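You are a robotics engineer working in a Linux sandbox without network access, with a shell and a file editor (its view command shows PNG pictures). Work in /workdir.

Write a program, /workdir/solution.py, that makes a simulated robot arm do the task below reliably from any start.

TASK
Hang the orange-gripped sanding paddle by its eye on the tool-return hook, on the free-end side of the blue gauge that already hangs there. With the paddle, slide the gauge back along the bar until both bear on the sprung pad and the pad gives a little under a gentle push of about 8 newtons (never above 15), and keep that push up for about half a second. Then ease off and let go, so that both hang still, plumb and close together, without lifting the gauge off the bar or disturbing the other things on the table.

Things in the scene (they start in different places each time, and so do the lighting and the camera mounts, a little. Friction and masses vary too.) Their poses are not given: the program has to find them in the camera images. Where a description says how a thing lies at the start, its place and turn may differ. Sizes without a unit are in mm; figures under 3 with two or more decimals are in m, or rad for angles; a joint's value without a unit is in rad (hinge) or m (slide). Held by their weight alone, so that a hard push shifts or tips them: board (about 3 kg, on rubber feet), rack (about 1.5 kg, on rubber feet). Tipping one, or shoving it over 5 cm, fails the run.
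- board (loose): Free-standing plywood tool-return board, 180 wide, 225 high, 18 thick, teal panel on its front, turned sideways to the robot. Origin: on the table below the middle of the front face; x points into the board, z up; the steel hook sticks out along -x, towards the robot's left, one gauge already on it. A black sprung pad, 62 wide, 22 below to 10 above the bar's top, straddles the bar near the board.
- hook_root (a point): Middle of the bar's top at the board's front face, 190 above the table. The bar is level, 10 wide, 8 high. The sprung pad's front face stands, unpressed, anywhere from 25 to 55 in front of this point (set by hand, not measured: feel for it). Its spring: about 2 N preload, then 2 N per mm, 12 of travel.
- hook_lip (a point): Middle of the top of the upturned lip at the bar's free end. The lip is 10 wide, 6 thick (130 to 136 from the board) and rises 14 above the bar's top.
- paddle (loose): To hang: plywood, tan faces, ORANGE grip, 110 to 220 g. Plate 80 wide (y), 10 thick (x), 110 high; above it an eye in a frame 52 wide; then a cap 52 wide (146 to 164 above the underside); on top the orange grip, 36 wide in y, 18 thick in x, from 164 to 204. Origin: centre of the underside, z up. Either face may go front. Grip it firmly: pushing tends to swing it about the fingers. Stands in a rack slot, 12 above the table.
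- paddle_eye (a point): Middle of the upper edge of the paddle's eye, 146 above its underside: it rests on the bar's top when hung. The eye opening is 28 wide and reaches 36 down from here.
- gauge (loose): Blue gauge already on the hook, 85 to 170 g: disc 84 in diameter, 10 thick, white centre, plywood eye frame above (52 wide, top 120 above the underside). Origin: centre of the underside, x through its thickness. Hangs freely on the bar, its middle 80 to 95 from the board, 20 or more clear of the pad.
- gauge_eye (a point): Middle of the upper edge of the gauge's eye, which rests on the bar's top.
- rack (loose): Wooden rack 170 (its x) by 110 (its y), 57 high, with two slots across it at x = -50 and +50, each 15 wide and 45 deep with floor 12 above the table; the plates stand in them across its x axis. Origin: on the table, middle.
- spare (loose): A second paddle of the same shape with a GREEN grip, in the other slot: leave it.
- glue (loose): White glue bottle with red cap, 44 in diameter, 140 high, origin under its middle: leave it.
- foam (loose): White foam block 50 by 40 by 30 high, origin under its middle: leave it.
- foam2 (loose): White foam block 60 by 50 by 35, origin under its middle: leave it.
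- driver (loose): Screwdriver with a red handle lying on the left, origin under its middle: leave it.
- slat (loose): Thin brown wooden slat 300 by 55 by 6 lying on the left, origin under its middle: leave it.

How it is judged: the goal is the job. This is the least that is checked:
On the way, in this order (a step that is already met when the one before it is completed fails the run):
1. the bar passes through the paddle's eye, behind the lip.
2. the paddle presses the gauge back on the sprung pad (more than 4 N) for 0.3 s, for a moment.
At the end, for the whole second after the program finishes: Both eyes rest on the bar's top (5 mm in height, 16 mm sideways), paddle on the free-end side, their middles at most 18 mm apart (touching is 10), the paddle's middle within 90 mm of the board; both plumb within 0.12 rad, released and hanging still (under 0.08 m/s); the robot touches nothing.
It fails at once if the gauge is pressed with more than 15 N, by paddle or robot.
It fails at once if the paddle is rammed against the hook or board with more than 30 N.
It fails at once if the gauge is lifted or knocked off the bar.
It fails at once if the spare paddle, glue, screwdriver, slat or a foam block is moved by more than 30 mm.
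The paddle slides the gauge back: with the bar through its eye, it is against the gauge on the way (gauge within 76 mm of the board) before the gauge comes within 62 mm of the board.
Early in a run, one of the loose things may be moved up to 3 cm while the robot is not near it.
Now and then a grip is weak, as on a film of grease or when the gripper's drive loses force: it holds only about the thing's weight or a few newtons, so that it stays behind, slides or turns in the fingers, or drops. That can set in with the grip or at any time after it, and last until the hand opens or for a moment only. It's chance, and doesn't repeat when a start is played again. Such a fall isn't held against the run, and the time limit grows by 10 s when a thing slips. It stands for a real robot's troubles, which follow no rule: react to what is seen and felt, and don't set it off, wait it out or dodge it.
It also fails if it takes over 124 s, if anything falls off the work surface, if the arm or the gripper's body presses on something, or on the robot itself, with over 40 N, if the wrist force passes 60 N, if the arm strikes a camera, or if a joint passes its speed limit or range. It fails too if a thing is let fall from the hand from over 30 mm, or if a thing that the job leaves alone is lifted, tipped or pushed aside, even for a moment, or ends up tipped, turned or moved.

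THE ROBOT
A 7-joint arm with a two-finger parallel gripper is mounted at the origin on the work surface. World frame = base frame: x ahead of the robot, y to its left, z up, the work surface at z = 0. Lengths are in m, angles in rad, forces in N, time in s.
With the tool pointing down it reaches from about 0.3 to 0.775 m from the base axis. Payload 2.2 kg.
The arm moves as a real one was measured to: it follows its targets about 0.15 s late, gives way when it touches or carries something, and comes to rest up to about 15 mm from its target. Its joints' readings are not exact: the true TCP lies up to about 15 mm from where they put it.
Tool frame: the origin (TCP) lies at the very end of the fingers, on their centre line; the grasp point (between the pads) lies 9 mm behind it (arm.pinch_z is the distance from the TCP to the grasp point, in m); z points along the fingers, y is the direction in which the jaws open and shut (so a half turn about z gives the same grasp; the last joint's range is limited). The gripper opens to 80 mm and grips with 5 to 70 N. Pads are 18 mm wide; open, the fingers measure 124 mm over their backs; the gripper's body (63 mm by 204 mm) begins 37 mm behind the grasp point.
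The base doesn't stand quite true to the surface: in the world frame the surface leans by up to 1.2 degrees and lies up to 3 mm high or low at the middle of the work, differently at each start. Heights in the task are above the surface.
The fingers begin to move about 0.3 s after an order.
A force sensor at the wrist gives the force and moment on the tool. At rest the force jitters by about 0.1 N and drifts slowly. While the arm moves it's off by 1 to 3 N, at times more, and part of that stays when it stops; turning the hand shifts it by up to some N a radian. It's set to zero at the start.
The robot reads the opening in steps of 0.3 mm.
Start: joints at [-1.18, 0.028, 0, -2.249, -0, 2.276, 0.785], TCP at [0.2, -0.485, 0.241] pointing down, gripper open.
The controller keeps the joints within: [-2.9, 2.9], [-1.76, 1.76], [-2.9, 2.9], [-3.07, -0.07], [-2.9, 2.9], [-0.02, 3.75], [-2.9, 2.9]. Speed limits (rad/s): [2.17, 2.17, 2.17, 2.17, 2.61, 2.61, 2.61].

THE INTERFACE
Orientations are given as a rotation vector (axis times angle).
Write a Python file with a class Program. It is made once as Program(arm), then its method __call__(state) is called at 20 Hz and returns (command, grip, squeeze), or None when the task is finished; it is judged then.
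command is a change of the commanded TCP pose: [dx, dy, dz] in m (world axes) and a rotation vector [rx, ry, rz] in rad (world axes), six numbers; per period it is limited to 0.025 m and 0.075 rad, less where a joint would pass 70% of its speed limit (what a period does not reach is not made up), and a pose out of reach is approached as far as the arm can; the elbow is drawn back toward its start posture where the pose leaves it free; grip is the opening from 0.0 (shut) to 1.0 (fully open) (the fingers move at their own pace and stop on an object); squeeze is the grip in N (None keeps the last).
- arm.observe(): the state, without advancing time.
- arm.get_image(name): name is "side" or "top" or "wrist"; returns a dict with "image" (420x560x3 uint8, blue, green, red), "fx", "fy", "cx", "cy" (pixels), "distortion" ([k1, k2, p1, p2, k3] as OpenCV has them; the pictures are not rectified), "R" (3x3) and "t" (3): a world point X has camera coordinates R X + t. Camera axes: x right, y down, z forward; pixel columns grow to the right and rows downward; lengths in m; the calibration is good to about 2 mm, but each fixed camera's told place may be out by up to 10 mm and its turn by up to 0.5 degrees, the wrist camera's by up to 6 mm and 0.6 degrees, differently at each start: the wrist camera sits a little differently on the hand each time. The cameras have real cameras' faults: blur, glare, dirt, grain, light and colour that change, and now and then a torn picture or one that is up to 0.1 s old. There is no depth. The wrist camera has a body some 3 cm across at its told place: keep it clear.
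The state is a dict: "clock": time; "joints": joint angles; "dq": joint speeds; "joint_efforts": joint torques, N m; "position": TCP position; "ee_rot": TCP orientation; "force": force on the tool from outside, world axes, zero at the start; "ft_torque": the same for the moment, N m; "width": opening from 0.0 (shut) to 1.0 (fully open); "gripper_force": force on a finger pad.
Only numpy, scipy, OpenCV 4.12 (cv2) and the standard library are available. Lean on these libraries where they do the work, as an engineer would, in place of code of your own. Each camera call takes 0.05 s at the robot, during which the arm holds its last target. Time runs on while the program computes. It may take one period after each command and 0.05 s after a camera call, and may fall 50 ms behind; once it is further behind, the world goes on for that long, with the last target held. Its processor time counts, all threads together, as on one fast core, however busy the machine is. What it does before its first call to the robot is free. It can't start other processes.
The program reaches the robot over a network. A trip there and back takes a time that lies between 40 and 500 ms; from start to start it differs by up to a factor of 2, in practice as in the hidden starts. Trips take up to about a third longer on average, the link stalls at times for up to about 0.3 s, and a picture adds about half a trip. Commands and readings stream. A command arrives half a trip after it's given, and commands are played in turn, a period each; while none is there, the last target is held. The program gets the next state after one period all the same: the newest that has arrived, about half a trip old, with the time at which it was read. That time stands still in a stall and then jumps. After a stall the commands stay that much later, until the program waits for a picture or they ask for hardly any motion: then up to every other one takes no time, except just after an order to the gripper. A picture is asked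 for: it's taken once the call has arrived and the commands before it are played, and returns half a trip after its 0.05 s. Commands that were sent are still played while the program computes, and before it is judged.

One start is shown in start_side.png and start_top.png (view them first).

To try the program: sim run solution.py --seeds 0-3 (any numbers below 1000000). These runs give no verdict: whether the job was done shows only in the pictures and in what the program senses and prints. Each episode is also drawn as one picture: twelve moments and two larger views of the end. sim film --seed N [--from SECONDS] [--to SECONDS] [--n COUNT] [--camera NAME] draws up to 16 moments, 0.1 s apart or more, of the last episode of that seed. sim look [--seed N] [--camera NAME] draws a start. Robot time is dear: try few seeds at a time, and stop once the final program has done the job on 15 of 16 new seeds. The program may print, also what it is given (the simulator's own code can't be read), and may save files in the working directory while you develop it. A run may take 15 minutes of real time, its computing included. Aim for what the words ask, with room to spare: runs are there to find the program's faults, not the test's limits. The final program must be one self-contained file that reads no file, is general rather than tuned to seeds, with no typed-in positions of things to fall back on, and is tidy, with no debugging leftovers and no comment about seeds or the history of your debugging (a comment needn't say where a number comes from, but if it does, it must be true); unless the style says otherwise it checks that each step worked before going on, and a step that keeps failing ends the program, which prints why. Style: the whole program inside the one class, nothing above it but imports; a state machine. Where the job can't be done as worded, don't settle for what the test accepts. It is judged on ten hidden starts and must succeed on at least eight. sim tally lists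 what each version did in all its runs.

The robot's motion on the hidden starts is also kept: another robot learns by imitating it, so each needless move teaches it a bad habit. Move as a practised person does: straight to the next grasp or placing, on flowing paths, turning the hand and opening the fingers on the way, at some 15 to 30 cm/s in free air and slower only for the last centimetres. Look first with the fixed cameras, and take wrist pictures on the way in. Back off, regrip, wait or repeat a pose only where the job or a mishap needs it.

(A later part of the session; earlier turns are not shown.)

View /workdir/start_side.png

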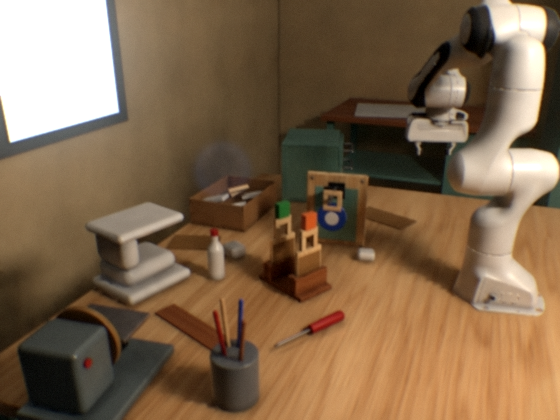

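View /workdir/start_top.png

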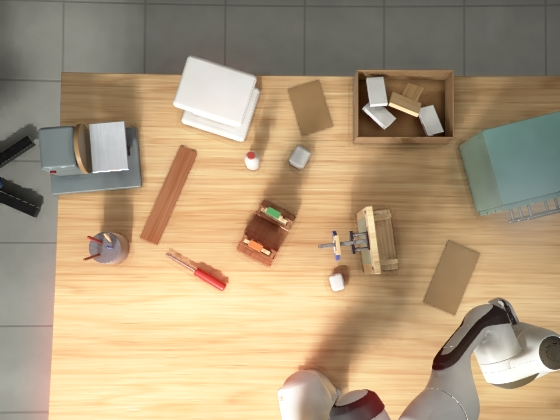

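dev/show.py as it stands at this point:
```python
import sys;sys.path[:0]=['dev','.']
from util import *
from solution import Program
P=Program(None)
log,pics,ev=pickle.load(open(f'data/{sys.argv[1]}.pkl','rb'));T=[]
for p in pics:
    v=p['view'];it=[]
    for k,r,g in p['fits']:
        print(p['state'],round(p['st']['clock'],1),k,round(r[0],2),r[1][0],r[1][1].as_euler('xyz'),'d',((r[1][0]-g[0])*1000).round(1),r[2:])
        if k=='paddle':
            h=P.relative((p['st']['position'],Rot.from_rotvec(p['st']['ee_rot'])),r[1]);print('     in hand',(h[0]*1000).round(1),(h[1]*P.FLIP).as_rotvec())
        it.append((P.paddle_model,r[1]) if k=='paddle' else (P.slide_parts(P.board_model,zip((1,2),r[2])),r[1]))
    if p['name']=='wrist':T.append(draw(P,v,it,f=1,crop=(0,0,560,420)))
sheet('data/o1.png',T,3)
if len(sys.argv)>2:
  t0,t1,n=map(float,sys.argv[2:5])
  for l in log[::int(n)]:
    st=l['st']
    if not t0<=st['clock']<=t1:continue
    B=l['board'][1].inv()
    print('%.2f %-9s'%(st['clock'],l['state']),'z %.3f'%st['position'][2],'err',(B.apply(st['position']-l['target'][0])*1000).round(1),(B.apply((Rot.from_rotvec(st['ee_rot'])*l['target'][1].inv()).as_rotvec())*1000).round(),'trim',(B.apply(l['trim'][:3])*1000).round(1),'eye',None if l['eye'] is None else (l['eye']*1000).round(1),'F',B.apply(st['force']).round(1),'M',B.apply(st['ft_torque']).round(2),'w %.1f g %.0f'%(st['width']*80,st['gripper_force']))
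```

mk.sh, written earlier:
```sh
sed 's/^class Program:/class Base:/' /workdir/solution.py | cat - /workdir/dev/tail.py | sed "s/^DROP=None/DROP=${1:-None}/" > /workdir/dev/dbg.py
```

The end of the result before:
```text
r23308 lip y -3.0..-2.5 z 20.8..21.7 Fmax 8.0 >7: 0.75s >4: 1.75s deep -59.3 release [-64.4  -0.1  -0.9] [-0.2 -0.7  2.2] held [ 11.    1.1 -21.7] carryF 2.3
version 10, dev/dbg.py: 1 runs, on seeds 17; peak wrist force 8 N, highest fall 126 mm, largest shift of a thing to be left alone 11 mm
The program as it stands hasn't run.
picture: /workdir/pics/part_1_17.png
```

```bash
cd /workdir && sh dev/mk.sh "('line_up',1,10)"; sim run dev/dbg.py --seeds 20; sh dev/mk.sh "('carry',1,10)"; sim run dev/dbg.py --seeds 21
```

```text
seed 20: ran (19.28 s, 1.52 s of it while the program computed)
  peaks (forces smoothed over 0.04 s; joint_speed as a share of its limit): {'wrist_N': 3.01, 'joint_speed': 0.34}
  printed:
    11.8 s: the paddle slipped out of the fingers.
    14.2 s: the paddle is not seen on the hook.
    14.9 s: the paddle is not seen on the hook.
    15.7 s: the paddle is not seen on the hook.
    Giving up: the paddle lies where the hand cannot get at it.
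    r24961 survey@0.0 reach@0.6 sight_paddle@3.4 grasp@4.0 carry@6.1 sight_hook@8.1 line_up@10.0 thread@10.7 lost@11.8 inspect@13.5 inspect@14.2 inspect@14.9 hunt@15.7 pick_up@17.4 None@17.4
    mount [ 0.3 -0.2 -0.9] fits p0.88 p1.00 h0.84 h0.74 p1.00 p0.48 p0.53 p0.52 p0.89
seed 20 drawn, picture: /workdir/pics/film_25_20.png
1 run
seed 21: ran (34.93 s, 1.07 s of it while the program computed)
  peaks (forces smoothed over 0.04 s; joint_speed as a share of its limit): {'wrist_N': 7.87, 'joint_speed': 0.45}
  printed:
    7.4 s: the paddle slipped out of the fingers.
    21.5 s: pushed with 7.6 N.
    24.8 s: paddle and gauge are not home yet.
    29.6 s: pushed with 7.6 N.
    33.4 s: done; the paddle hangs 68 mm from the board, 0.02 rad off plumb.
    r25983 survey@0.0 reach@0.5 sight_paddle@3.5 grasp@4.2 carry@6.2 lost@7.4 reach@7.4 sight_paddle@8.0 grasp@8.6 carry@10.6 sight_hook@12.9 line_up@15.0 thread@16.3 push@18.4 ease_off@21.5 set_down@22.2 release@22.8 inspect@24.2 regrip@24.8 push@27.5 ease_off@29.6 set_down@30.4 release@31.3 inspect@32.8 None@33.4
    mount [ 1.4 -0.8 -0.9] fits p0.80 p0.88 p1.00 h0.78 h0.79 p1.00 p0.82 p0.85
seed 21 drawn, picture: /workdir/pics/film_26_21.png
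1 run
```

View /workdir/pics/film_25_20.png

```bash
cd /workdir && cat dev/show.py; python3 dev/show.py r25983 18 34 2
```

View /workdir/data/o1.png

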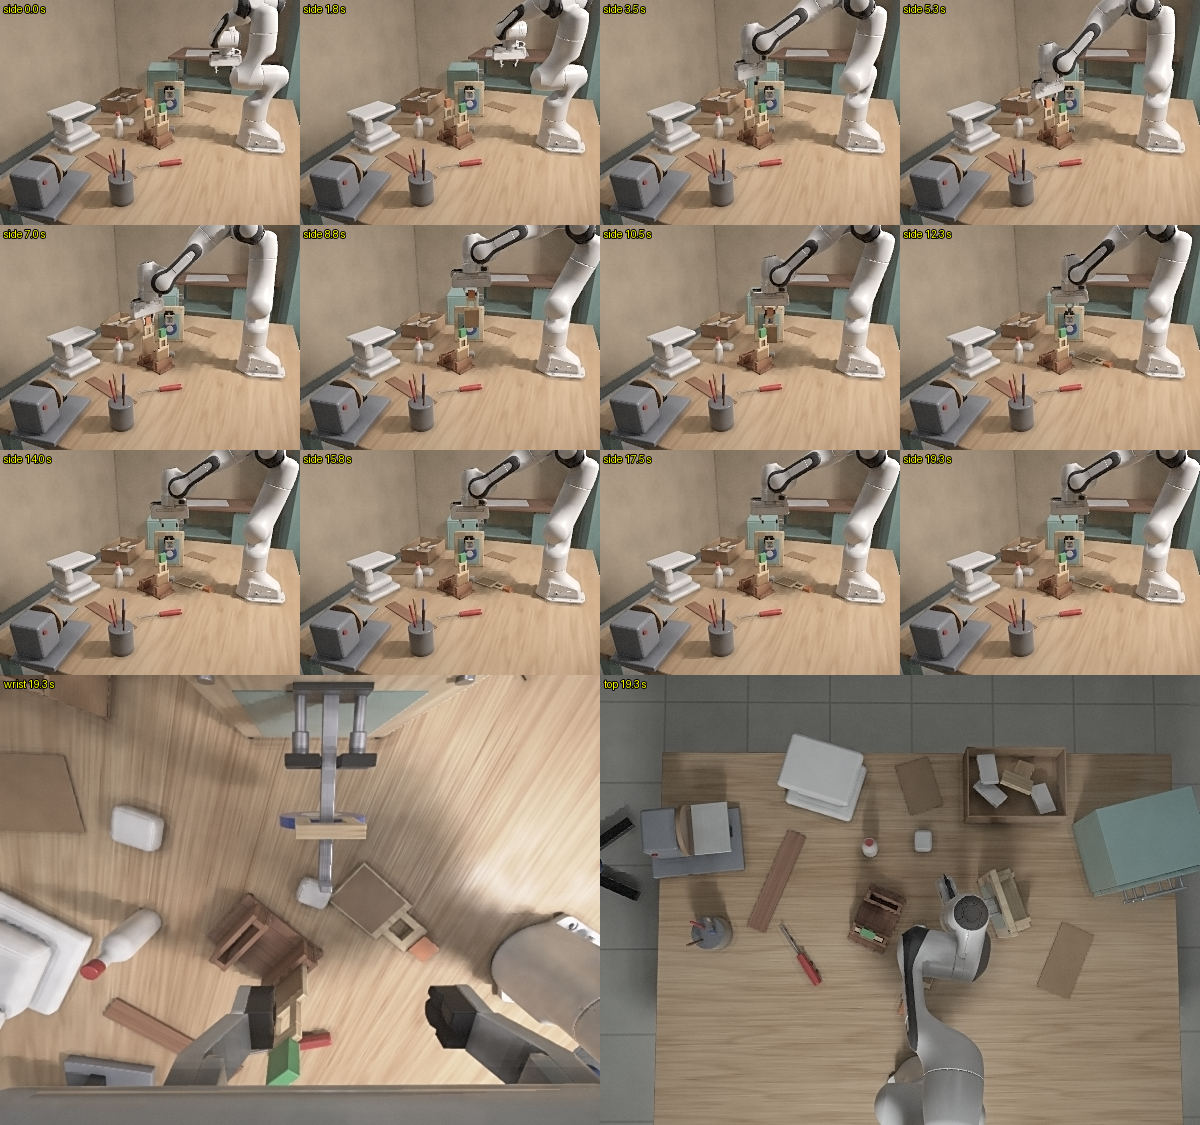

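```text
import sys;sys.path[:0]=['dev','.']
from util import *
from solution import Program
P=Program(None)
log,pics,ev=pickle.load(open(f'data/{sys.argv[1]}.pkl','rb'));T=[]
for p in pics:
    v=p['view'];it=[]
    for k,r,g in p['fits']:
        print(p['state'],round(p['st']['clock'],1),k,round(r[0],2),r[1][0],r[1][1].as_euler('xyz'),'d',((r[1][0]-g[0])*1000).round(1),r[2:])
        if k=='paddle':
            h=P.relative((p['st']['position'],Rot.from_rotvec(p['st']['ee_rot'])),r[1]);print('     in hand',(h[0]*1000).round(1),(h[1]*P.FLIP).as_rotvec())
        it.append((P.paddle_model,r[1]) if k=='paddle' else (P.slide_parts(P.board_model,zip((1,2),r[2])),r[1]))
    if p['name']=='wrist':T.append(draw(P,v,it,f=1,crop=(0,0,560,420)))
sheet('data/o1.png',T,3)
if len(sys.argv)>2:
  t0,t1,n=map(float,sys.argv[2:5])
  for l in log[::int(n)]:
    st=l['st']
    if not t0<=st['clock']<=t1:continue
    B=l['board'][1].inv()
    print('%.2f %-9s'%(st['clock'],l['state']),'z %.3f'%st['position'][2],'err',(B.apply(st['position']-l['target'][0])*1000).round(1),(B.apply((Rot.from_rotvec(st['ee_rot'])*l['target'][1].inv()).as_rotvec())*1000).round(),'trim',(B.apply(l['trim'][:3])*1000).round(1),'eye',None if l['eye'] is None else (l['eye']*1000).round(1),'F',B.apply(st['force']).round(1),'M',B.apply(st['ft_torque']).round(2),'w %.1f g %.0f'%(st['width']*80,st['gripper_force']))
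sight_paddle 4.2 paddle 0.8 [0.6066 0.0686 0.2206] [-0.0295  0.0003  0.0499] d [-11.1 -19.3   4.6] ()
     in hand [-16.8  19.2  60. ] [-0.027  -0.0129  0.0272]
sight_paddle 8.6 paddle 0.88 [0.6064 0.0694 0.2218] [-0.0311 -0.0065  0.0461] d [-0.2  0.7  1.2] ()
     in hand [ 1.3  0.1 63. ] [-0.0069  0.0111 -0.0047]
sight_hook 13.6 paddle 1.0 [ 0.5962 -0.0529  0.3704] [-0.0093  0.0362 -1.4083] d [ 0.4 -3.4  1. ] ()
     in hand [  3.8   0.2 -29.6] [-0.0032 -0.036   0.002 ]
sight_hook 13.6 hook 0.78 [ 0.605  -0.2511  0.2011] [-0.0174 -0.0264 -1.4797] d [-17.6 -21.1  11.1] (array([ 0.0034, -0.012 ]),)
line_up 15.6 hook 0.79 [ 0.608  -0.2486  0.2036] [-0.0238 -0.0379 -1.4752] d [3.  2.5 2.5] (array([ 0.003 , -0.0134]),)
line_up 15.6 paddle 1.0 [ 0.5901 -0.0885  0.2739] [-0.0238 -0.0274 -1.496 ] d [-0.8  0.4 -0.5] ()
     in hand [  3.3   0.9 -29.2] [-0.008  -0.0363  0.0051]
inspect 24.8 paddle 0.82 [ 0.6023 -0.1763  0.2567] [-0.0262 -0.0372 -1.4894] d [-0.3 10.4 -1.1] ()
     in hand [-11.8  -2.8  43.4] [-0.0072 -0.0026  0.0151]
inspect 33.4 paddle 0.85 [ 0.6006 -0.1797  0.2566] [-0.0305 -0.0171 -1.473 ] d [-1.5  0.2 -1. ] ()
     in hand [-1.1 -0.7 44.7] [-0.0149 -0.0106 -0.0046]
18.02 thread    z 0.237 err [-15.5  -2.7   5.2] [-8.  0.  1.] trim [-1.4  1.8 -0.8] eye [-105.8   -2.9    9.4] F [ 0.   0.3 -1.4] M [ 0.04  0.11 -0.01] w 35.3 g 61
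18.12 thread    z 0.234 err [-16.1  -2.6   2.8] [-8. -0.  1.] trim [-1.3  2.1 -0.9] eye [-102.4   -2.8    6.9] F [ 0.2  0.  -1.4] M [ 0.05  0.11 -0.01] w 35.3 g 61
18.23 thread    z 0.232 err [-16.2  -2.4   0.8] [-7. -1.  1.] trim [-1.3  2.3 -0.8] eye [-98.5  -2.6   4.9] F [-0.3 -0.  -1.5] M [0.05 0.11 0.  ] w 35.3 g 61
18.33 thread    z 0.231 err [-16.1  -2.2  -0.2] [-7. -1.  1.] trim [-1.3  2.5 -0.8] eye [-94.5  -2.4   3.8] F [-0.4 -0.4 -1.7] M [ 0.02  0.24 -0.01] w 35.3 g 61
18.43 push      z 0.231 err [-13.5  -1.7  -0.3] [-6. -2.  1.] trim [-1.2  2.7 -0.7] eye [-90.7  -1.9   3.7] F [-0.6 -0.1 -2. ] M [0.03 0.18 0.  ] w 35.3 g 61
18.53 push      z 0.232 err [-10.8  -0.9  -0.1] [-4. -3.  1.] trim [-1.2  2.8 -0.7] eye [-86.5  -1.    3.9] F [-0.2  0.5 -1.6] M [ 0.02  0.19 -0.03] w 35.3 g 61
18.63 push      z 0.232 err [-7.9 -0.1  0.1] [-2. -4.  1.] trim [-1.2  2.9 -0.7] eye [-82.1  -0.1   4.1] F [-0.9 -0.5 -1.2] M [0.03 0.19 0.  ] w 35.3 g 61
18.73 push      z 0.232 err [-5.3  0.7  0.1] [-0. -5.  1.] trim [-1.2  2.8 -0.7] eye [-77.9   0.6   4.1] F [-0.2  0.1 -1.5] M [ 0.03  0.15 -0.01] w 35.3 g 61
18.82 push      z 0.232 err [-4.3  1.2 -0.1] [ 0. -5.  1.] trim [-1.2  2.7 -0.7] eye [-75.4   1.2   3.9] F [ 0.3  0.1 -1.6] M [ 0.01  0.16 -0.  ] w 35.3 g 61
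18.93 push      z 0.232 err [-4.5  1.8 -0.2] [ 1. -5.  1.] trim [-1.2  2.5 -0.7] eye [-74.1   1.8   3.8] F [-0.1  0.1 -1.8] M [ 0.    0.19 -0.  ] w 35.3 g 61
19.02 push      z 0.232 err [-5.1  2.1 -0.2] [ 2. -5.  1.] trim [-1.2  2.3 -0.7] eye [-73.2   2.1   3.8] F [-0.2  0.2 -1.5] M [ 0.01  0.21 -0.  ] w 35.3 g 61
19.13 push      z 0.232 err [-5.1  2.1 -0.1] [ 2. -5.  1.] trim [-1.2  2.1 -0.7] eye [-71.7   2.2   3.9] F [-0.4 -0.1 -1.7] M [ 0.03  0.19 -0.01] w 35.3 g 61
19.23 push      z 0.232 err [-4.9  2.  -0.1] [ 3. -5.  1.] trim [-1.2  1.9 -0.6] eye [-70.    2.1   3.9] F [-0.4  0.4 -1.6] M [0.04 0.18 0.  ] w 35.3 g 61
19.33 push      z 0.232 err [-4.9  1.9 -0. ] [ 3. -4.  1.] trim [-1.2  1.7 -0.6] eye [-68.5   2.    4. ] F [-0.7  0.1 -1.1] M [ 0.05  0.33 -0.01] w 35.3 g 61
19.43 push      z 0.232 err [-5.7  1.9  0.1] [ 3. -3.  1.] trim [-1.2  1.5 -0.7] eye [-67.8   2.    4.1] F [-1.   0.5 -1.5] M [0.08 0.37 0.  ] w 35.3 g 61
19.53 push      z 0.233 err [-6.2  1.9  0.3] [ 3. -2.  1.] trim [-1.2  1.3 -0.7] eye [-66.9   2.    4.3] F [-1.6  0.4 -1.1] M [ 0.1   0.43 -0.02] w 35.3 g 61
19.63 push      z 0.233 err [-6.4  1.9  0.6] [ 3. -1.  1.] trim [-1.2  1.2 -0.7] eye [-65.7   1.9   4.6] F [-1.3  0.6 -0.9] M [ 0.12  0.43 -0.02] w 35.3 g 61
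19.73 push      z 0.233 err [-6.5  1.7  0.7] [ 3. -0.  1.] trim [-1.2  1.  -0.8] eye [-64.2   1.8   4.7] F [-1.5  0.8 -0.9] M [ 0.11  0.47 -0.02] w 35.3 g 61
19.83 push      z 0.233 err [-6.6  1.5  0.7] [3. 0. 0.] trim [-1.3  0.8 -0.9] eye [-62.8   1.6   4.7] F [-1.6  0.7 -1. ] M [ 0.12  0.49 -0.02] w 35.3 g 61
19.93 push      z 0.233 err [-6.8  1.4  0.7] [3. 1. 0.] trim [-1.3  0.7 -0.9] eye [-61.5   1.5   4.7] F [-1.6  0.7 -1.1] M [ 0.14  0.52 -0.03] w 35.3 g 61
20.03 push      z 0.233 err [-7.   1.4  0.8] [3. 1. 0.] trim [-1.2  0.5 -1. ] eye [-60.3   1.5   4.8] F [-1.7  0.9 -0.8] M [ 0.18  0.53 -0.02] w 35.3 g 61
20.13 push      z 0.233 err [-7.6  1.4  0.9] [3. 2. 0.] trim [-1.3  0.5 -1.1] eye [-59.4   1.4   4.9] F [-2.7  0.5 -0.8] M [ 0.17  0.75 -0.03] w 35.3 g 70
20.23 push      z 0.233 err [-8.7  1.4  0.9] [2. 4. 0.] trim [-1.3  0.5 -1.1] eye [-59.1   1.4   4.9] F [-3.2  0.6 -0.7] M [ 0.17  0.86 -0.02] w 35.3 g 70
20.33 push      z 0.233 err [-9.1  1.4  0.9] [2. 5. 0.] trim [-1.3  0.5 -1.1] eye [-58.6   1.4   4.9] F [-3.9  0.7 -0.5] M [ 0.21  1.03 -0.02] w 35.3 g 70
20.43 push      z 0.234 err [-9.1  1.3  0.9] [2. 7. 0.] trim [-1.3  0.5 -1.1] eye [-58.1   1.4   4.9] F [-4.5  0.8 -0.4] M [ 0.22  1.18 -0.03] w 35.3 g 70
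20.53 push      z 0.234 err [-9.   1.3  1. ] [2. 8. 0.] trim [-1.3  0.5 -1.1] eye [-57.6   1.4   5. ] F [-5.2  0.8 -0.2] M [ 0.19  1.33 -0.03] w 35.3 g 70
20.63 push      z 0.234 err [-9.   1.3  1.1] [ 1. 10.  1.] trim [-1.3  0.5 -1.1] eye [-57.2   1.4   5. ] F [-5.6  0.9 -0.1] M [ 0.19  1.47 -0.03] w 35.3 g 70
20.73 push      z 0.234 err [-9.2  1.4  1.1] [ 1. 11.  1.] trim [-1.3  0.5 -1.1] eye [-56.9   1.4   5.1] F [-6.1  0.7 -0. ] M [ 0.17  1.55 -0.03] w 35.3 g 70
20.83 push      z 0.234 err [-9.7  1.4  1.1] [ 1. 12.  1.] trim [-1.3  0.5 -1.1] eye [-56.8   1.4   5.1] F [-6.4  0.7 -0. ] M [ 0.17  1.59 -0.03] w 35.3 g 70
20.93 push      z 0.234 err [-10.2   1.4   1.1] [ 0. 13.  1.] trim [-1.3  0.5 -1.1] eye [-56.7   1.4   5.1] F [-6.4  0.6 -0.1] M [ 0.16  1.63 -0.03] w 35.3 g 70
21.02 push      z 0.234 err [-10.4   1.4   1.1] [ 0. 13.  1.] trim [-1.3  0.5 -1.1] eye [-56.6   1.4   5.1] F [-6.9  0.6  0.2] M [ 0.17  1.68 -0.02] w 35.3 g 70
21.13 push      z 0.234 err [-10.3   1.4   1.2] [ 0. 14.  1.] trim [-1.3  0.5 -1.1] eye [-56.4   1.4   5.1] F [-7.2  0.7  0.3] M [ 0.17  1.75 -0.03] w 35.3 g 70
21.23 push      z 0.234 err [-10.1   1.4   1.2] [ 0. 14.  1.] trim [-1.3  0.5 -1.1] eye [-56.1   1.4   5.2] F [-7.4  0.7  0.3] M [ 0.17  1.81 -0.03] w 35.3 g 70
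21.32 push      z 0.234 err [-9.9  1.4  1.2] [-0. 15.  1.] trim [-1.3  0.5 -1.1] eye [-55.9   1.4   5.2] F [-7.7  0.6  0.2] M [ 0.15  1.87 -0.04] w 35.3 g 70
21.43 push      z 0.234 err [-9.9  1.4  1.3] [-0. 16.  1.] trim [-1.3  0.5 -1.1] eye [-55.8   1.4   5.2] F [-7.8  0.4  0.3] M [ 0.16  1.91 -0.02] w 35.3 g 70
21.53 ease_off  z 0.234 err [-7.   1.4  1.2] [-0. 16.  1.] trim [-1.3  0.5 -1.1] eye [-55.8   1.4   5.2] F [-7.7  0.3  0.2] M [ 0.14  1.9  -0.02] w 35.3 g 70
21.62 ease_off  z 0.234 err [-4.1  1.4  1.2] [-0. 16.  1.] trim [-1.3  0.5 -1.1] eye [-55.9   1.4   5.2] F [-7.6  0.3  0.2] M [ 0.14  1.91 -0.02] w 35.3 g 70
21.73 ease_off  z 0.234 err [-1.1  1.4  1.2] [-0. 17.  1.] trim [-1.3  0.5 -1.1] eye [-55.9   1.4   5.2] F [-7.8  0.3  0.4] M [ 0.14  1.9  -0.02] w 35.3 g 70
21.83 ease_off  z 0.234 err [1.9 1.4 1.2] [-0. 17.  1.] trim [-1.3  0.5 -1.1] eye [-55.9   1.4   5.2] F [-7.5  0.1  0.2] M [ 0.12  1.84 -0.03] w 35.3 g 70
21.93 ease_off  z 0.234 err [2.8 1.5 1.1] [-1. 18.  2.] trim [-1.3  0.5 -1.1] eye [-56.7   1.5   5.1] F [-6.2 -0.2 -0.2] M [-0.    1.58 -0.04] w 35.3 g 70
22.03 ease_off  z 0.233 err [1.7 1.6 0.9] [-2. 19.  4.] trim [-1.3  0.5 -1.1] eye [-57.8   1.5   4.9] F [-4.8 -0.7 -0.5] M [-0.13  1.2  -0.07] w 35.3 g 70
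22.13 ease_off  z 0.233 err [0.9 1.7 0.8] [-3. 19.  5.] trim [-1.3  0.5 -1.1] eye [-58.7   1.6   4.8] F [-3.1 -1.2 -0.6] M [-0.22  0.88 -0.04] w 35.3 g 70
22.23 set_down  z 0.233 err [-0.   1.9  1.1] [-3. 20.  6.] trim [-1.3  0.4 -1.1] eye [-59.6   1.8   4.7] F [-2.2 -1.  -1.4] M [-0.19  0.57 -0.06] w 35.3 g 70
22.33 set_down  z 0.233 err [-0.6  2.2  1.7] [-3. 20.  7.] trim [-1.2  0.2 -1.2] eye [-60.2   2.1   4.7] F [-1.1 -0.3 -1.6] M [-0.04  0.3  -0.02] w 35.3 g 70
22.43 set_down  z 0.233 err [-0.7  2.2  2.4] [-3. 20.  7.] trim [-1.1 -0.1 -1.2] eye [-60.2   2.1   4.6] F [-1.1 -0.3 -1.5] M [-0.06  0.3  -0.01] w 35.3 g 70
22.53 set_down  z 0.233 err [-0.6  2.2  3.1] [-3. 20.  7.] trim [-1.1 -0.3 -1.3] eye [-60.2   2.1   4.6] F [-1.  -0.4 -1.3] M [-0.05  0.32 -0.03] w 35.3 g 70
22.62 set_down  z 0.233 err [-0.7  2.1  3.8] [-4. 20.  7.] trim [-1.  -0.5 -1.4] eye [-60.2   2.    4.6] F [-1.  -0.1 -0.9] M [-0.01  0.3  -0.02] w 35.3 g 70
22.73 set_down  z 0.232 err [-0.9  1.6  3.6] [-5. 21.  7.] trim [-0.9 -0.7 -1.4] eye [-60.5   1.5   3.7] F [-0.7  0.1 -1. ] M [ 0.03  0.23 -0.02] w 35.3 g 70
22.83 release   z 0.231 err [-1.1  1.2  1.9] [-3. 20.  7.] trim [-0.9 -0.7 -1.4] eye None F [-1.4 -0.1 -0.7] M [ 0.01  0.42 -0.03] w 35.3 g 70
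22.93 release   z 0.229 err [-1.3  1.1  0.3] [-0. 20.  8.] trim [-0.9 -0.7 -1.4] eye None F [-2.5 -1.6  3. ] M [-0.33  0.63 -0.02] w 35.3 g 70
23.03 release   z 0.229 err [-1.4  1.3  0.3] [ 1. 19.  8.] trim [-0.9 -0.7 -1.4] eye None F [-2.1 -1.9  2.8] M [-0.43  0.56 -0.04] w 35.3 g 70
23.12 release   z 0.229 err [-1.4  1.2  0.2] [ 1. 19.  8.] trim [-0.9 -0.7 -1.4] eye None F [-2.1 -1.7  3.3] M [-0.4   0.58 -0.03] w 35.3 g 70
23.23 release   z 0.229 err [-1.4  1.2  0.2] [ 3. 19.  8.] trim [-0.9 -0.7 -1.4] eye None F [-2.1 -1.7  3.1] M [-0.36  0.57 -0.04] w 35.3 g 70
23.33 release   z 0.229 err [-1.4  1.2  0.3] [ 3. 18.  8.] trim [-0.9 -0.7 -1.4] eye None F [-1.4 -1.   1.1] M [-0.19  0.39 -0.03] w 35.9 g 1
23.43 release   z 0.228 err [-0.7  1.4 -1. ] [ 7. 17.  7.] trim [-0.9 -0.7 -1.4] eye None F [-0.2  0.2  0.2] M [0.03 0.05 0.  ] w 42.9 g 0
23.53 release   z 0.228 err [-0.2  1.2 -7.2] [ 9. 16.  6.] trim [-0.9 -0.8 -1.3] eye None F [ 0.2 -0.1  0.2] M [ 0.02  0.06 -0.02] w 52.5 g 0
23.62 release   z 0.228 err [ -0.2   1.4 -18.3] [10. 11.  7.] trim [-0.9 -1.  -1.2] eye None F [-0.1  0.   0.1] M [ 0.02  0.06 -0.  ] w 61.1 g 0
23.73 release   z 0.228 err [ -0.3   1.7 -33.2] [13.  0.  8.] trim [-0.9 -1.1 -1.1] eye None F [ 0.  -0.   0.1] M [ 0.01  0.06 -0.  ] w 63.6 g 0
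23.83 release   z 0.228 err [ -0.4   2.  -48.1] [ 15. -11.  10.] trim [-0.9 -1.2 -0.9] eye None F [ 0.  -0.  -0.1] M [0.02 0.06 0.  ] w 63.9 g 0
23.93 release   z 0.229 err [ -0.3   2.6 -59.4] [ 19. -20.  11.] trim [-0.9 -1.3 -0.9] eye None F [ 0.3 -0.2 -0.8] M [-0.02  0.09 -0.  ] w 63.9 g 0
24.03 release   z 0.238 err [  0.4   3.8 -58. ] [ 23. -23.  11.] trim [-1.  -1.6 -0.9] eye None F [ 0.2  0.3 -0.8] M [ 0.03  0.06 -0.01] w 63.9 g 0
24.13 release   z 0.253 err [  1.1   3.9 -44.4] [ 20. -22.   9.] trim [-1.1 -1.9 -0.8] eye None F [ 0.1  0.3 -0.2] M [ 0.04  0.05 -0.01] w 63.9 g 0
24.23 inspect   z 0.270 err [  1.6   3.  -27.4] [ 16. -21.   8.] trim [-1.3 -2.2 -1. ] eye None F [ 0.3 -0.5  0.5] M [ 0.05  0.05 -0.  ] w 63.9 g 0
24.33 inspect   z 0.288 err [ 2.   1.3 -9.6] [ 11. -19.   6.] trim [-1.5 -2.3 -1.2] eye None F [-0.8 -0.3  1.3] M [0.04 0.04 0.  ] w 63.9 g 0
24.43 regrip    z 0.298 err [2.3 0.  0.5] [  8. -17.   5.] trim [-1.7 -2.3 -1.4] eye None F [ 0.6 -0.2  1.4] M [ 0.02  0.03 -0.01] w 63.9 g 0
25.04 regrip    z 0.301 err [ 3.5 -2.1  8.3] [ -2. -13.   5.] trim [-1.7 -2.1 -1.6] eye None F [ 0.1  0.  -0.1] M [ 0.05  0.04 -0.  ] w 63.9 g 0
25.14 regrip    z 0.301 err [ 6.3 -2.2 18.9] [ -2. -13.   5.] trim [-1.8 -1.9 -1.9] eye None F [ 0.2 -0.   0. ] M [0.05 0.06 0.  ] w 63.9 g 0
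25.24 regrip    z 0.301 err [ 8.5 -2.2 34.2] [ -2. -13.   5.] trim [-1.9 -1.7 -2.2] eye None F [ 0.2  0.  -0. ] M [ 0.06  0.05 -0.  ] w 63.9 g 0
25.34 regrip    z 0.300 err [ 9.1 -2.4 46.3] [ -3. -13.   6.] trim [-2.  -1.4 -2.4] eye None F [0.1 0.1 0.3] M [ 0.09 -0.   -0.  ] w 63.9 g 0
25.44 regrip    z 0.296 err [ 6.7 -3.7 49.9] [-9. -9.  4.] trim [-1.9 -1.1 -2.5] eye None F [0.9 0.1 1.2] M [ 0.02 -0.01 -0.01] w 63.9 g 0
25.54 regrip    z 0.286 err [ 2.7 -3.9 46.8] [-11.  -7.  -1.] trim [-1.7 -0.7 -2.4] eye None F [0.1 0.6 2.1] M [ 0.05  0.05 -0.01] w 63.9 g 0
25.64 regrip    z 0.270 err [-0.7 -3.5 37.5] [-12.  -5.  -4.] trim [-1.4 -0.4 -2.4] eye None F [0.5 0.3 0.4] M [0.06 0.08 0.01] w 63.9 g 0
25.74 regrip    z 0.253 err [-2.  -3.1 23.7] [-13.  -4.  -6.] trim [-1.2 -0.1 -2.5] eye None F [-0.1  0.2 -0.6] M [0.06 0.06 0.  ] w 63.9 g 0
25.84 regrip    z 0.242 err [-2.1 -2.1 12.7] [-12.  -4.  -7.] trim [-1.2 -0.1 -2.5] eye None F [-0.1 -0.5 -1. ] M [ 0.06  0.02 -0.01] w 63.9 g 0
25.93 regrip    z 0.237 err [-2.1 -1.3  7.2] [-10.  -5.  -7.] trim [-1.2 -0.1 -2.5] eye None F [-0.2  0.2 -0.2] M [ 0.07  0.03 -0.01] w 63.9 g 0
26.04 regrip    z 0.232 err [-2.2 -1.   2.2] [-7. -5. -7.] trim [-1.2 -0.1 -2.5] eye None F [ 0.  -0.4  0.5] M [ 0.06  0.02 -0.01] w 63.9 g 0
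26.14 regrip    z 0.228 err [-2.4 -0.9 -1.8] [-6. -6. -7.] trim [-1.2 -0.1 -2.5] eye None F [ 0.1 -0.3 -0.1] M [ 0.07  0.06 -0.01] w 63.9 g 0
26.24 regrip    z 0.226 err [-2.3 -0.5 -3.1] [-5. -6. -7.] trim [-1.2 -0.1 -2.5] eye None F [ 0.1  0.1 -0.2] M [ 0.07  0.03 -0.01] w 63.9 g 0
26.34 regrip    z 0.227 err [-2.2 -0.3 -3. ] [-4. -6. -7.] trim [-1.2 -0.1 -2.5] eye None F [ 0.1 -0.2  0.1] M [ 0.06  0.04 -0.01] w 63.6 g 0
26.44 regrip    z 0.227 err [-2.2 -0.2 -3. ] [-4. -6. -7.] trim [-1.2 -0.1 -2.5] eye None F [ 0.3 -0.1  0.1] M [ 0.05  0.03 -0.  ] w 56.3 g 0
26.54 regrip    z 0.227 err [-2.2 -0.2 -3. ] [-4. -6. -7.] trim [-1.2 -0.1 -2.5] eye None F [ 0.2 -0.1  0.1] M [ 0.05  0.03 -0.01] w 46.7 g 0
26.64 regrip    z 0.227 err [-2.1 -0.1 -2.9] [-3. -7. -7.] trim [-1.2 -0.1 -2.5] eye None F [0.3 0.3 0.5] M [0.17 0.03 0.  ] w 36.9 g 0
26.73 regrip    z 0.227 err [ 0.   0.1 -3.3] [-2. -4. -4.] trim [-1.  -0.1 -2.2] eye [-69.8   0.3   0. ] F [-0.3 -0.6  0.8] M [-0.07  0.14  0.01] w 35.3 g 70
26.83 regrip    z 0.227 err [ 2.8  0.3 -3.9] [ 0. -0. -0.] trim [-0.8 -0.1 -1.9] eye [-69.8   0.3   0. ] F [-0.2 -0.5  0.7] M [-0.06  0.13  0.01] w 35.3 g 70
26.94 regrip    z 0.227 err [ 3.   0.3 -4. ] [ 0. -0.  0.] trim [-0.6 -0.1 -1.7] eye [-69.8   0.3   0. ] F [-0.3 -0.6  0.8] M [-0.06  0.15  0.  ] w 35.3 g 70
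27.04 regrip    z 0.227 err [ 3.   0.3 -4. ] [ 0. -0.  0.] trim [-0.5 -0.1 -1.3] eye [-69.8   0.3   0. ] F [-0.2 -0.4  0.8] M [-0.06  0.13  0.  ] w 35.3 g 70
27.14 regrip    z 0.227 err [ 2.9  0.4 -3.8] [ 0. -0. -1.] trim [-0.5 -0.1 -1. ] eye [-69.8   0.4   0.2] F [ 0.4 -0.3 -1.2] M [ 0.03  0.02 -0.  ] w 35.3 g 70
27.24 regrip    z 0.227 err [ 1.8  0.9 -3.5] [ 0. -2. -3.] trim [-0.4 -0.2 -0.7] eye [-70.9   0.9   0.5] F [ 0.2  0.1 -1.5] M [ 0.04  0.03 -0.01] w 35.3 g 70
27.34 regrip    z 0.228 err [ 0.1  1.6 -2.8] [ 1. -4. -4.] trim [-0.4 -0.3 -0.4] eye [-72.6   1.6   1.3] F [ 0.1  0.  -1.6] M [ 0.07  0.09 -0.  ] w 35.3 g 70
27.44 regrip    z 0.228 err [-0.3  1.8 -2.1] [ 2. -4. -4.] trim [-0.3 -0.5 -0.2] eye [-73.    1.8   1.9] F [ 0.3 -0.1 -1.5] M [ 0.05  0.03 -0.01] w 35.3 g 70
27.53 push      z 0.229 err [-1.1  1.7 -1.8] [ 2. -5. -4.] trim [-0.3 -0.7 -0. ] eye [-73.    1.8   2.2] F [ 0.3 -0.2 -1.7] M [ 0.05  0.03 -0.02] w 35.3 g 70
27.64 push      z 0.229 err [-2.6  1.7 -1.5] [ 2. -5. -4.] trim [-0.2 -0.8  0.1] eye [-73.    1.8   2.5] F [ 0.3 -0.2 -1.9] M [0.03 0.02 0.02] w 35.3 g 70
27.74 push      z 0.229 err [-4.1  1.7 -1.4] [ 3. -5. -4.] trim [-0.2 -1.   0.3] eye [-73.    1.8   2.7] F [ 0.4 -0.1 -1.7] M [0.04 0.03 0.  ] w 35.3 g 70
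27.84 push      z 0.229 err [-5.6  1.7 -1.2] [ 3. -5. -4.] trim [-0.2 -1.2  0.4] eye [-73.    1.8   2.8] F [ 0.2 -0.2 -1.6] M [ 0.04  0.04 -0.01] w 35.3 g 70
27.93 push      z 0.229 err [-7.   1.7 -1.1] [ 3. -5. -4.] trim [-0.1 -1.3  0.5] eye [-72.9   1.7   2.9] F [ 0.  -0.3 -2. ] M [ 0.04  0.08 -0.  ] w 35.3 g 70
28.04 push      z 0.229 err [-7.3  1.2 -1.1] [ 3. -5. -6.] trim [-0.2 -1.5  0.6] eye [-71.7   1.3   2.9] F [-0.1 -0.5 -1.6] M [0.06 0.09 0.  ] w 35.3 g 70
28.14 push      z 0.230 err [-6.3  0.6 -0.9] [ 3. -5. -6.] trim [-0.1 -1.6  0.7] eye [-69.2   0.6   3.2] F [-0.4  0.1 -1.8] M [0.07 0.11 0.  ] w 35.3 g 70
28.23 push      z 0.230 err [-5.8  0.1 -0.4] [ 4. -5. -4.] trim [-0.2 -1.6  0.7] eye [-67.2   0.2   3.6] F [-2.1  0.9 -2.1] M [0.21 0.69 0.08] w 35.3 g 70
28.34 push      z 0.231 err [-7.2 -0.2 -0. ] [ 1. -4. -1.] trim [-0.2 -1.6  0.8] eye [-67.1  -0.2   4. ] F [-2.3  0.7 -2.1] M [0.17 0.66 0.04] w 35.3 g 70
28.44 push      z 0.231 err [-8.2 -0.6  0.4] [-1. -4.  1.] trim [-0.2 -1.6  0.8] eye [-66.7  -0.6   4.4] F [-2.9  0.6 -2.3] M [0.23 0.82 0.09] w 35.3 g 70
28.53 push      z 0.231 err [-8.3 -0.7  0.6] [-3. -3.  3.] trim [-0.2 -1.6  0.8] eye [-66.   -0.8   4.6] F [-3.6  0.7 -2.4] M [0.31 1.03 0.1 ] w 35.3 g 70
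28.62 push      z 0.232 err [-8.2 -0.7  0.7] [-4. -1.  4.] trim [-0.2 -1.6  0.8] eye [-65.4  -0.8   4.7] F [-4.3  0.7 -2. ] M [0.26 1.16 0.11] w 35.3 g 70
28.74 push      z 0.232 err [-7.8 -0.7  0.8] [-5.  2.  5.] trim [-0.2 -1.6  0.8] eye [-64.8  -0.8   4.8] F [-5.   0.7 -1.8] M [0.26 1.33 0.12] w 35.3 g 70
28.84 push      z 0.232 err [-7.6 -0.7  0.9] [-6.  4.  6.] trim [-0.2 -1.6  0.8] eye [-64.4  -0.9   4.9] F [-5.6  0.8 -1.7] M [0.24 1.44 0.12] w 35.3 g 70
28.93 push      z 0.232 err [-7.8 -0.7  0.9] [-6.  5.  6.] trim [-0.2 -1.6  0.8] eye [-64.1  -0.9   4.9] F [-6.   0.6 -1.7] M [0.22 1.51 0.12] w 35.3 g 70
29.04 push      z 0.232 err [-8.4 -0.7  0.9] [-7.  6.  6.] trim [-0.2 -1.6  0.8] eye [-64.   -0.9   4.9] F [-6.1  0.6 -1.7] M [0.23 1.55 0.12] w 35.3 g 70
29.14 push      z 0.232 err [-9.  -0.7  0.9] [-7.  6.  7.] trim [-0.2 -1.6  0.8] eye [-63.9  -0.9   4.9] F [-6.2  0.6 -1.5] M [0.22 1.57 0.11] w 35.3 g 70
29.23 push      z 0.232 err [-9.4 -0.7  1. ] [-7.  6.  7.] trim [-0.2 -1.6  0.8] eye [-63.9  -0.9   4.9] F [-6.3  0.6 -1.6] M [0.22 1.62 0.11] w 35.3 g 70
29.33 push      z 0.232 err [-9.6 -0.7  1. ] [-7.  7.  7.] trim [-0.2 -1.6  0.8] eye [-63.7  -0.9   5. ] F [-6.6  0.5 -1.5] M [0.22 1.64 0.09] w 35.3 g 70
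29.44 push      z 0.232 err [-9.2 -0.7  1. ] [-7.  7.  7.] trim [-0.2 -1.6  0.8] eye [-63.5  -0.9   5. ] F [-7.   0.7 -1.5] M [0.23 1.75 0.09] w 35.3 g 70
29.54 push      z 0.232 err [-8.7 -0.7  1. ] [-7.  8.  7.] trim [-0.2 -1.6  0.8] eye [-63.2  -0.9   5. ] F [-7.2  0.6 -1.4] M [0.22 1.84 0.11] w 35.3 g 70
29.64 ease_off  z 0.232 err [-7.1 -0.7  1. ] [-8.  9.  7.] trim [-0.2 -1.6  0.8] eye [-63.1  -0.9   5. ] F [-7.4  0.6 -1.3] M [0.22 1.88 0.12] w 35.3 g 70
29.74 ease_off  z 0.232 err [-4.  -0.7  1. ] [-8.  9.  7.] trim [-0.2 -1.6  0.8] eye [-63.   -0.9   5. ] F [-7.6  0.7 -1.5] M [0.22 1.91 0.12] w 35.3 g 70
29.84 ease_off  z 0.232 err [-1.  -0.7  1. ] [-8.  9.  7.] trim [-0.2 -1.6  0.8] eye [-63.   -0.9   5. ] F [-7.6  0.7 -1.3] M [0.22 1.89 0.1 ] w 35.3 g 70
29.94 ease_off  z 0.232 err [ 2.  -0.7  1. ] [-8.  9.  7.] trim [-0.2 -1.6  0.8] eye [-63.   -0.9   5. ] F [-7.6  0.6 -1.3] M [0.21 1.88 0.11] w 35.3 g 70
30.04 ease_off  z 0.232 err [ 4.4 -0.6  1. ] [-8. 10.  8.] trim [-0.2 -1.6  0.8] eye [-63.4  -0.8   5. ] F [-6.7 -0.3 -1. ] M [0.1  1.72 0.1 ] w 35.3 g 70
30.14 ease_off  z 0.232 err [ 4.1 -0.5  0.9] [-9. 11.  9.] trim [-0.2 -1.6  0.8] eye [-64.4  -0.8   4.9] F [-5.4 -0.9 -0.6] M [-0.12  1.34  0.03] w 35.3 g 70
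30.23 ease_off  z 0.232 err [ 3.4 -0.5  0.9] [-10.  11.  10.] trim [-0.2 -1.6  0.8] eye [-65.1  -0.7   4.8] F [-4.6 -1.2 -0.4] M [-0.2   1.09  0.02] w 35.3 g 70
30.34 ease_off  z 0.232 err [ 2.6 -0.3  0.8] [-11.  12.  11.] trim [-0.2 -1.6  0.8] eye [-66.1  -0.6   4.8] F [-2.8 -1.1 -1.4] M [-0.21  0.76 -0.04] w 35.3 g 70
30.44 set_down  z 0.232 err [1.8 0.  1.2] [-10.  12.  13.] trim [-0.2 -1.6  0.7] eye [-66.9  -0.2   4.8] F [-1.5 -0.5 -1.8] M [-0.04  0.4  -0.04] w 35.3 g 70
30.53 set_down  z 0.232 err [1.7 0.1 1.9] [-10.  12.  13.] trim [-0.1 -1.6  0.6] eye [-67.1  -0.2   4.8] F [-0.7 -0.1 -1.6] M [ 0.07  0.24 -0.01] w 35.3 g 70
30.64 set_down  z 0.232 err [1.7 0.1 2.6] [-10.  12.  13.] trim [-0.1 -1.6  0.5] eye [-67.1  -0.2   4.8] F [-0.9 -0.1 -1.5] M [ 0.05  0.24 -0.02] w 35.3 g 70
30.73 set_down  z 0.232 err [1.7 0.1 3.3] [-10.  12.  13.] trim [-0.  -1.6  0.5] eye [-67.1  -0.2   4.8] F [-0.9 -0.1 -1.7] M [ 0.05  0.26 -0.03] w 35.3 g 70
30.84 set_down  z 0.232 err [1.7 0.1 4. ] [-10.  12.  13.] trim [ 0.  -1.6  0.4] eye [-67.1  -0.2   4.8] F [-0.8 -0.  -1.5] M [0.06 0.26 0.01] w 35.3 g 70
30.94 set_down  z 0.231 err [ 1.6 -0.2  4.3] [-11.  13.  13.] trim [-0.1 -1.6  0.3] eye [-67.2  -0.4   4.4] F [-0.3  0.  -1.3] M [ 0.06  0.15 -0.01] w 35.3 g 70
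31.04 set_down  z 0.230 err [ 1.5 -0.3  3.8] [-9. 12. 13.] trim [-0.2 -1.6  0.3] eye [-67.3  -0.5   3.2] F [-0.  -0.1 -1.2] M [ 0.07  0.1  -0.01] w 35.3 g 70
31.14 set_down  z 0.228 err [ 1.3 -0.3  2.7] [-6. 11. 13.] trim [-0.3 -1.5  0.3] eye [-67.4  -0.4   1.5] F [ 0.1  0.1 -1.3] M [ 0.07  0.06 -0.01] w 35.3 g 70
31.24 set_down  z 0.227 err [ 1.3 -0.3  2. ] [-3. 10. 13.] trim [-0.5 -1.5  0.3] eye [-67.4  -0.3   0.1] F [-0.2 -0.3 -1. ] M [0.02 0.07 0.01] w 35.3 g 70
31.34 release   z 0.227 err [ 1.3 -0.   2.3] [-1.  9. 14.] trim [-0.5 -1.5  0.3] eye None F [-1.  -1.   0.8] M [-0.19  0.23 -0.  ] w 35.3 g 70
31.44 release   z 0.227 err [1.4 0.  2.2] [-0.  9. 14.] trim [-0.5 -1.5  0.3] eye None F [-1.4 -1.5  2.2] M [-0.3   0.38 -0.02] w 35.3 g 70
31.54 release   z 0.227 err [1.3 0.  2.2] [ 1.  9. 14.] trim [-0.5 -1.5  0.3] eye None F [-1.4 -1.4  2.6] M [-0.3   0.38 -0.02] w 35.3 g 70
31.64 release   z 0.227 err [ 1.3 -0.   2.2] [ 2.  8. 14.] trim [-0.5 -1.5  0.3] eye None F [-1.4 -1.5  3.1] M [-0.28  0.39 -0.02] w 35.3 g 70
31.73 release   z 0.227 err [ 1.3 -0.1  2.2] [ 3.  8. 14.] trim [-0.5 -1.5  0.3] eye None F [-1.3 -1.3  3.3] M [-0.27  0.36 -0.01] w 35.3 g 70
31.84 release   z 0.227 err [ 1.3 -0.1  2.1] [ 4.  7. 14.] trim [-0.5 -1.5  0.3] eye None F [-1.2 -1.3  3.2] M [-0.28  0.38 -0.02] w 35.3 g 70
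31.94 release   z 0.226 err [1.3 0.1 1.9] [ 5.  7. 14.] trim [-0.5 -1.5  0.3] eye None F [ 0.4 -0.4  0.3] M [ 0.04  0.   -0.01] w 38.8 g 0
32.03 release   z 0.225 err [ 1.  -0.1 -1.9] [ 7.  6. 14.] trim [-0.7 -1.5  0.3] eye None F [ 0.4 -0.4 -0.2] M [0.03 0.   0.  ] w 47.1 g 0
32.13 release   z 0.225 err [  0.6  -0.2 -10.7] [ 7.  6. 13.] trim [-0.8 -1.5  0.3] eye None F [ 0.1 -0.1  0. ] M [ 0.03  0.03 -0.01] w 56.6 g 0
32.24 release   z 0.225 err [  0.   -0.2 -24.2] [ 7.  4. 12.] trim [-0.9 -1.5  0.2] eye None F [-0.   0.1 -0. ] M [ 0.05  0.05 -0.  ] w 63.3 g 0
32.33 release   z 0.225 err [ -0.6  -0.1 -39.2] [ 6.  2. 10.] trim [-1.  -1.5  0.2] eye None F [-0.  -0.1  0.1] M [ 0.04  0.06 -0.01] w 63.9 g 0
32.44 release   z 0.225 err [ -1.2  -0.1 -53.7] [6. 0. 8.] trim [-1.1 -1.4  0.3] eye None F [ 0.2 -0.2 -0.6] M [ 0.02  0.04 -0.  ] w 63.9 g 0
32.54 release   z 0.230 err [ -1.    1.3 -60.4] [11. -3.  7.] trim [-1.2 -1.5  0.3] eye None F [-0.2 -0.5 -1.5] M [ 0.06  0.01 -0.01] w 63.9 g 0
32.64 release   z 0.242 err [ -0.3   2.3 -54.4] [13. -4.  6.] trim [-1.4 -1.8  0.3] eye None F [-0.1  0.7 -1. ] M [0.04 0.03 0.  ] w 63.9 g 0
32.74 release   z 0.260 err [  0.5   2.6 -38.1] [13. -5.  5.] trim [-1.7 -2.   0.1] eye None F [0.6 0.2 0.1] M [0.06 0.03 0.  ] w 63.9 g 0
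32.84 inspect   z 0.277 err [  1.    1.8 -20.2] [13. -5.  4.] trim [-1.9 -2.2 -0. ] eye None F [ 0.3 -0.1  0.3] M [ 0.03  0.05 -0.  ] w 63.9 g 0
32.93 inspect   z 0.291 err [ 1.2  0.8 -6.7] [12. -5.  3.] trim [-2.  -2.3 -0. ] eye None F [ 0.2 -0.2  0.8] M [ 0.03  0.04 -0.  ] w 63.9 g 0
33.04 None      z 0.300 err [ 1.2 -0.4  2.6] [10. -4.  2.] trim [-2.1 -2.3 -0.1] eye None F [0.2 0.4 1. ] M [ 0.02  0.02 -0.01] w 63.9 g 0
```

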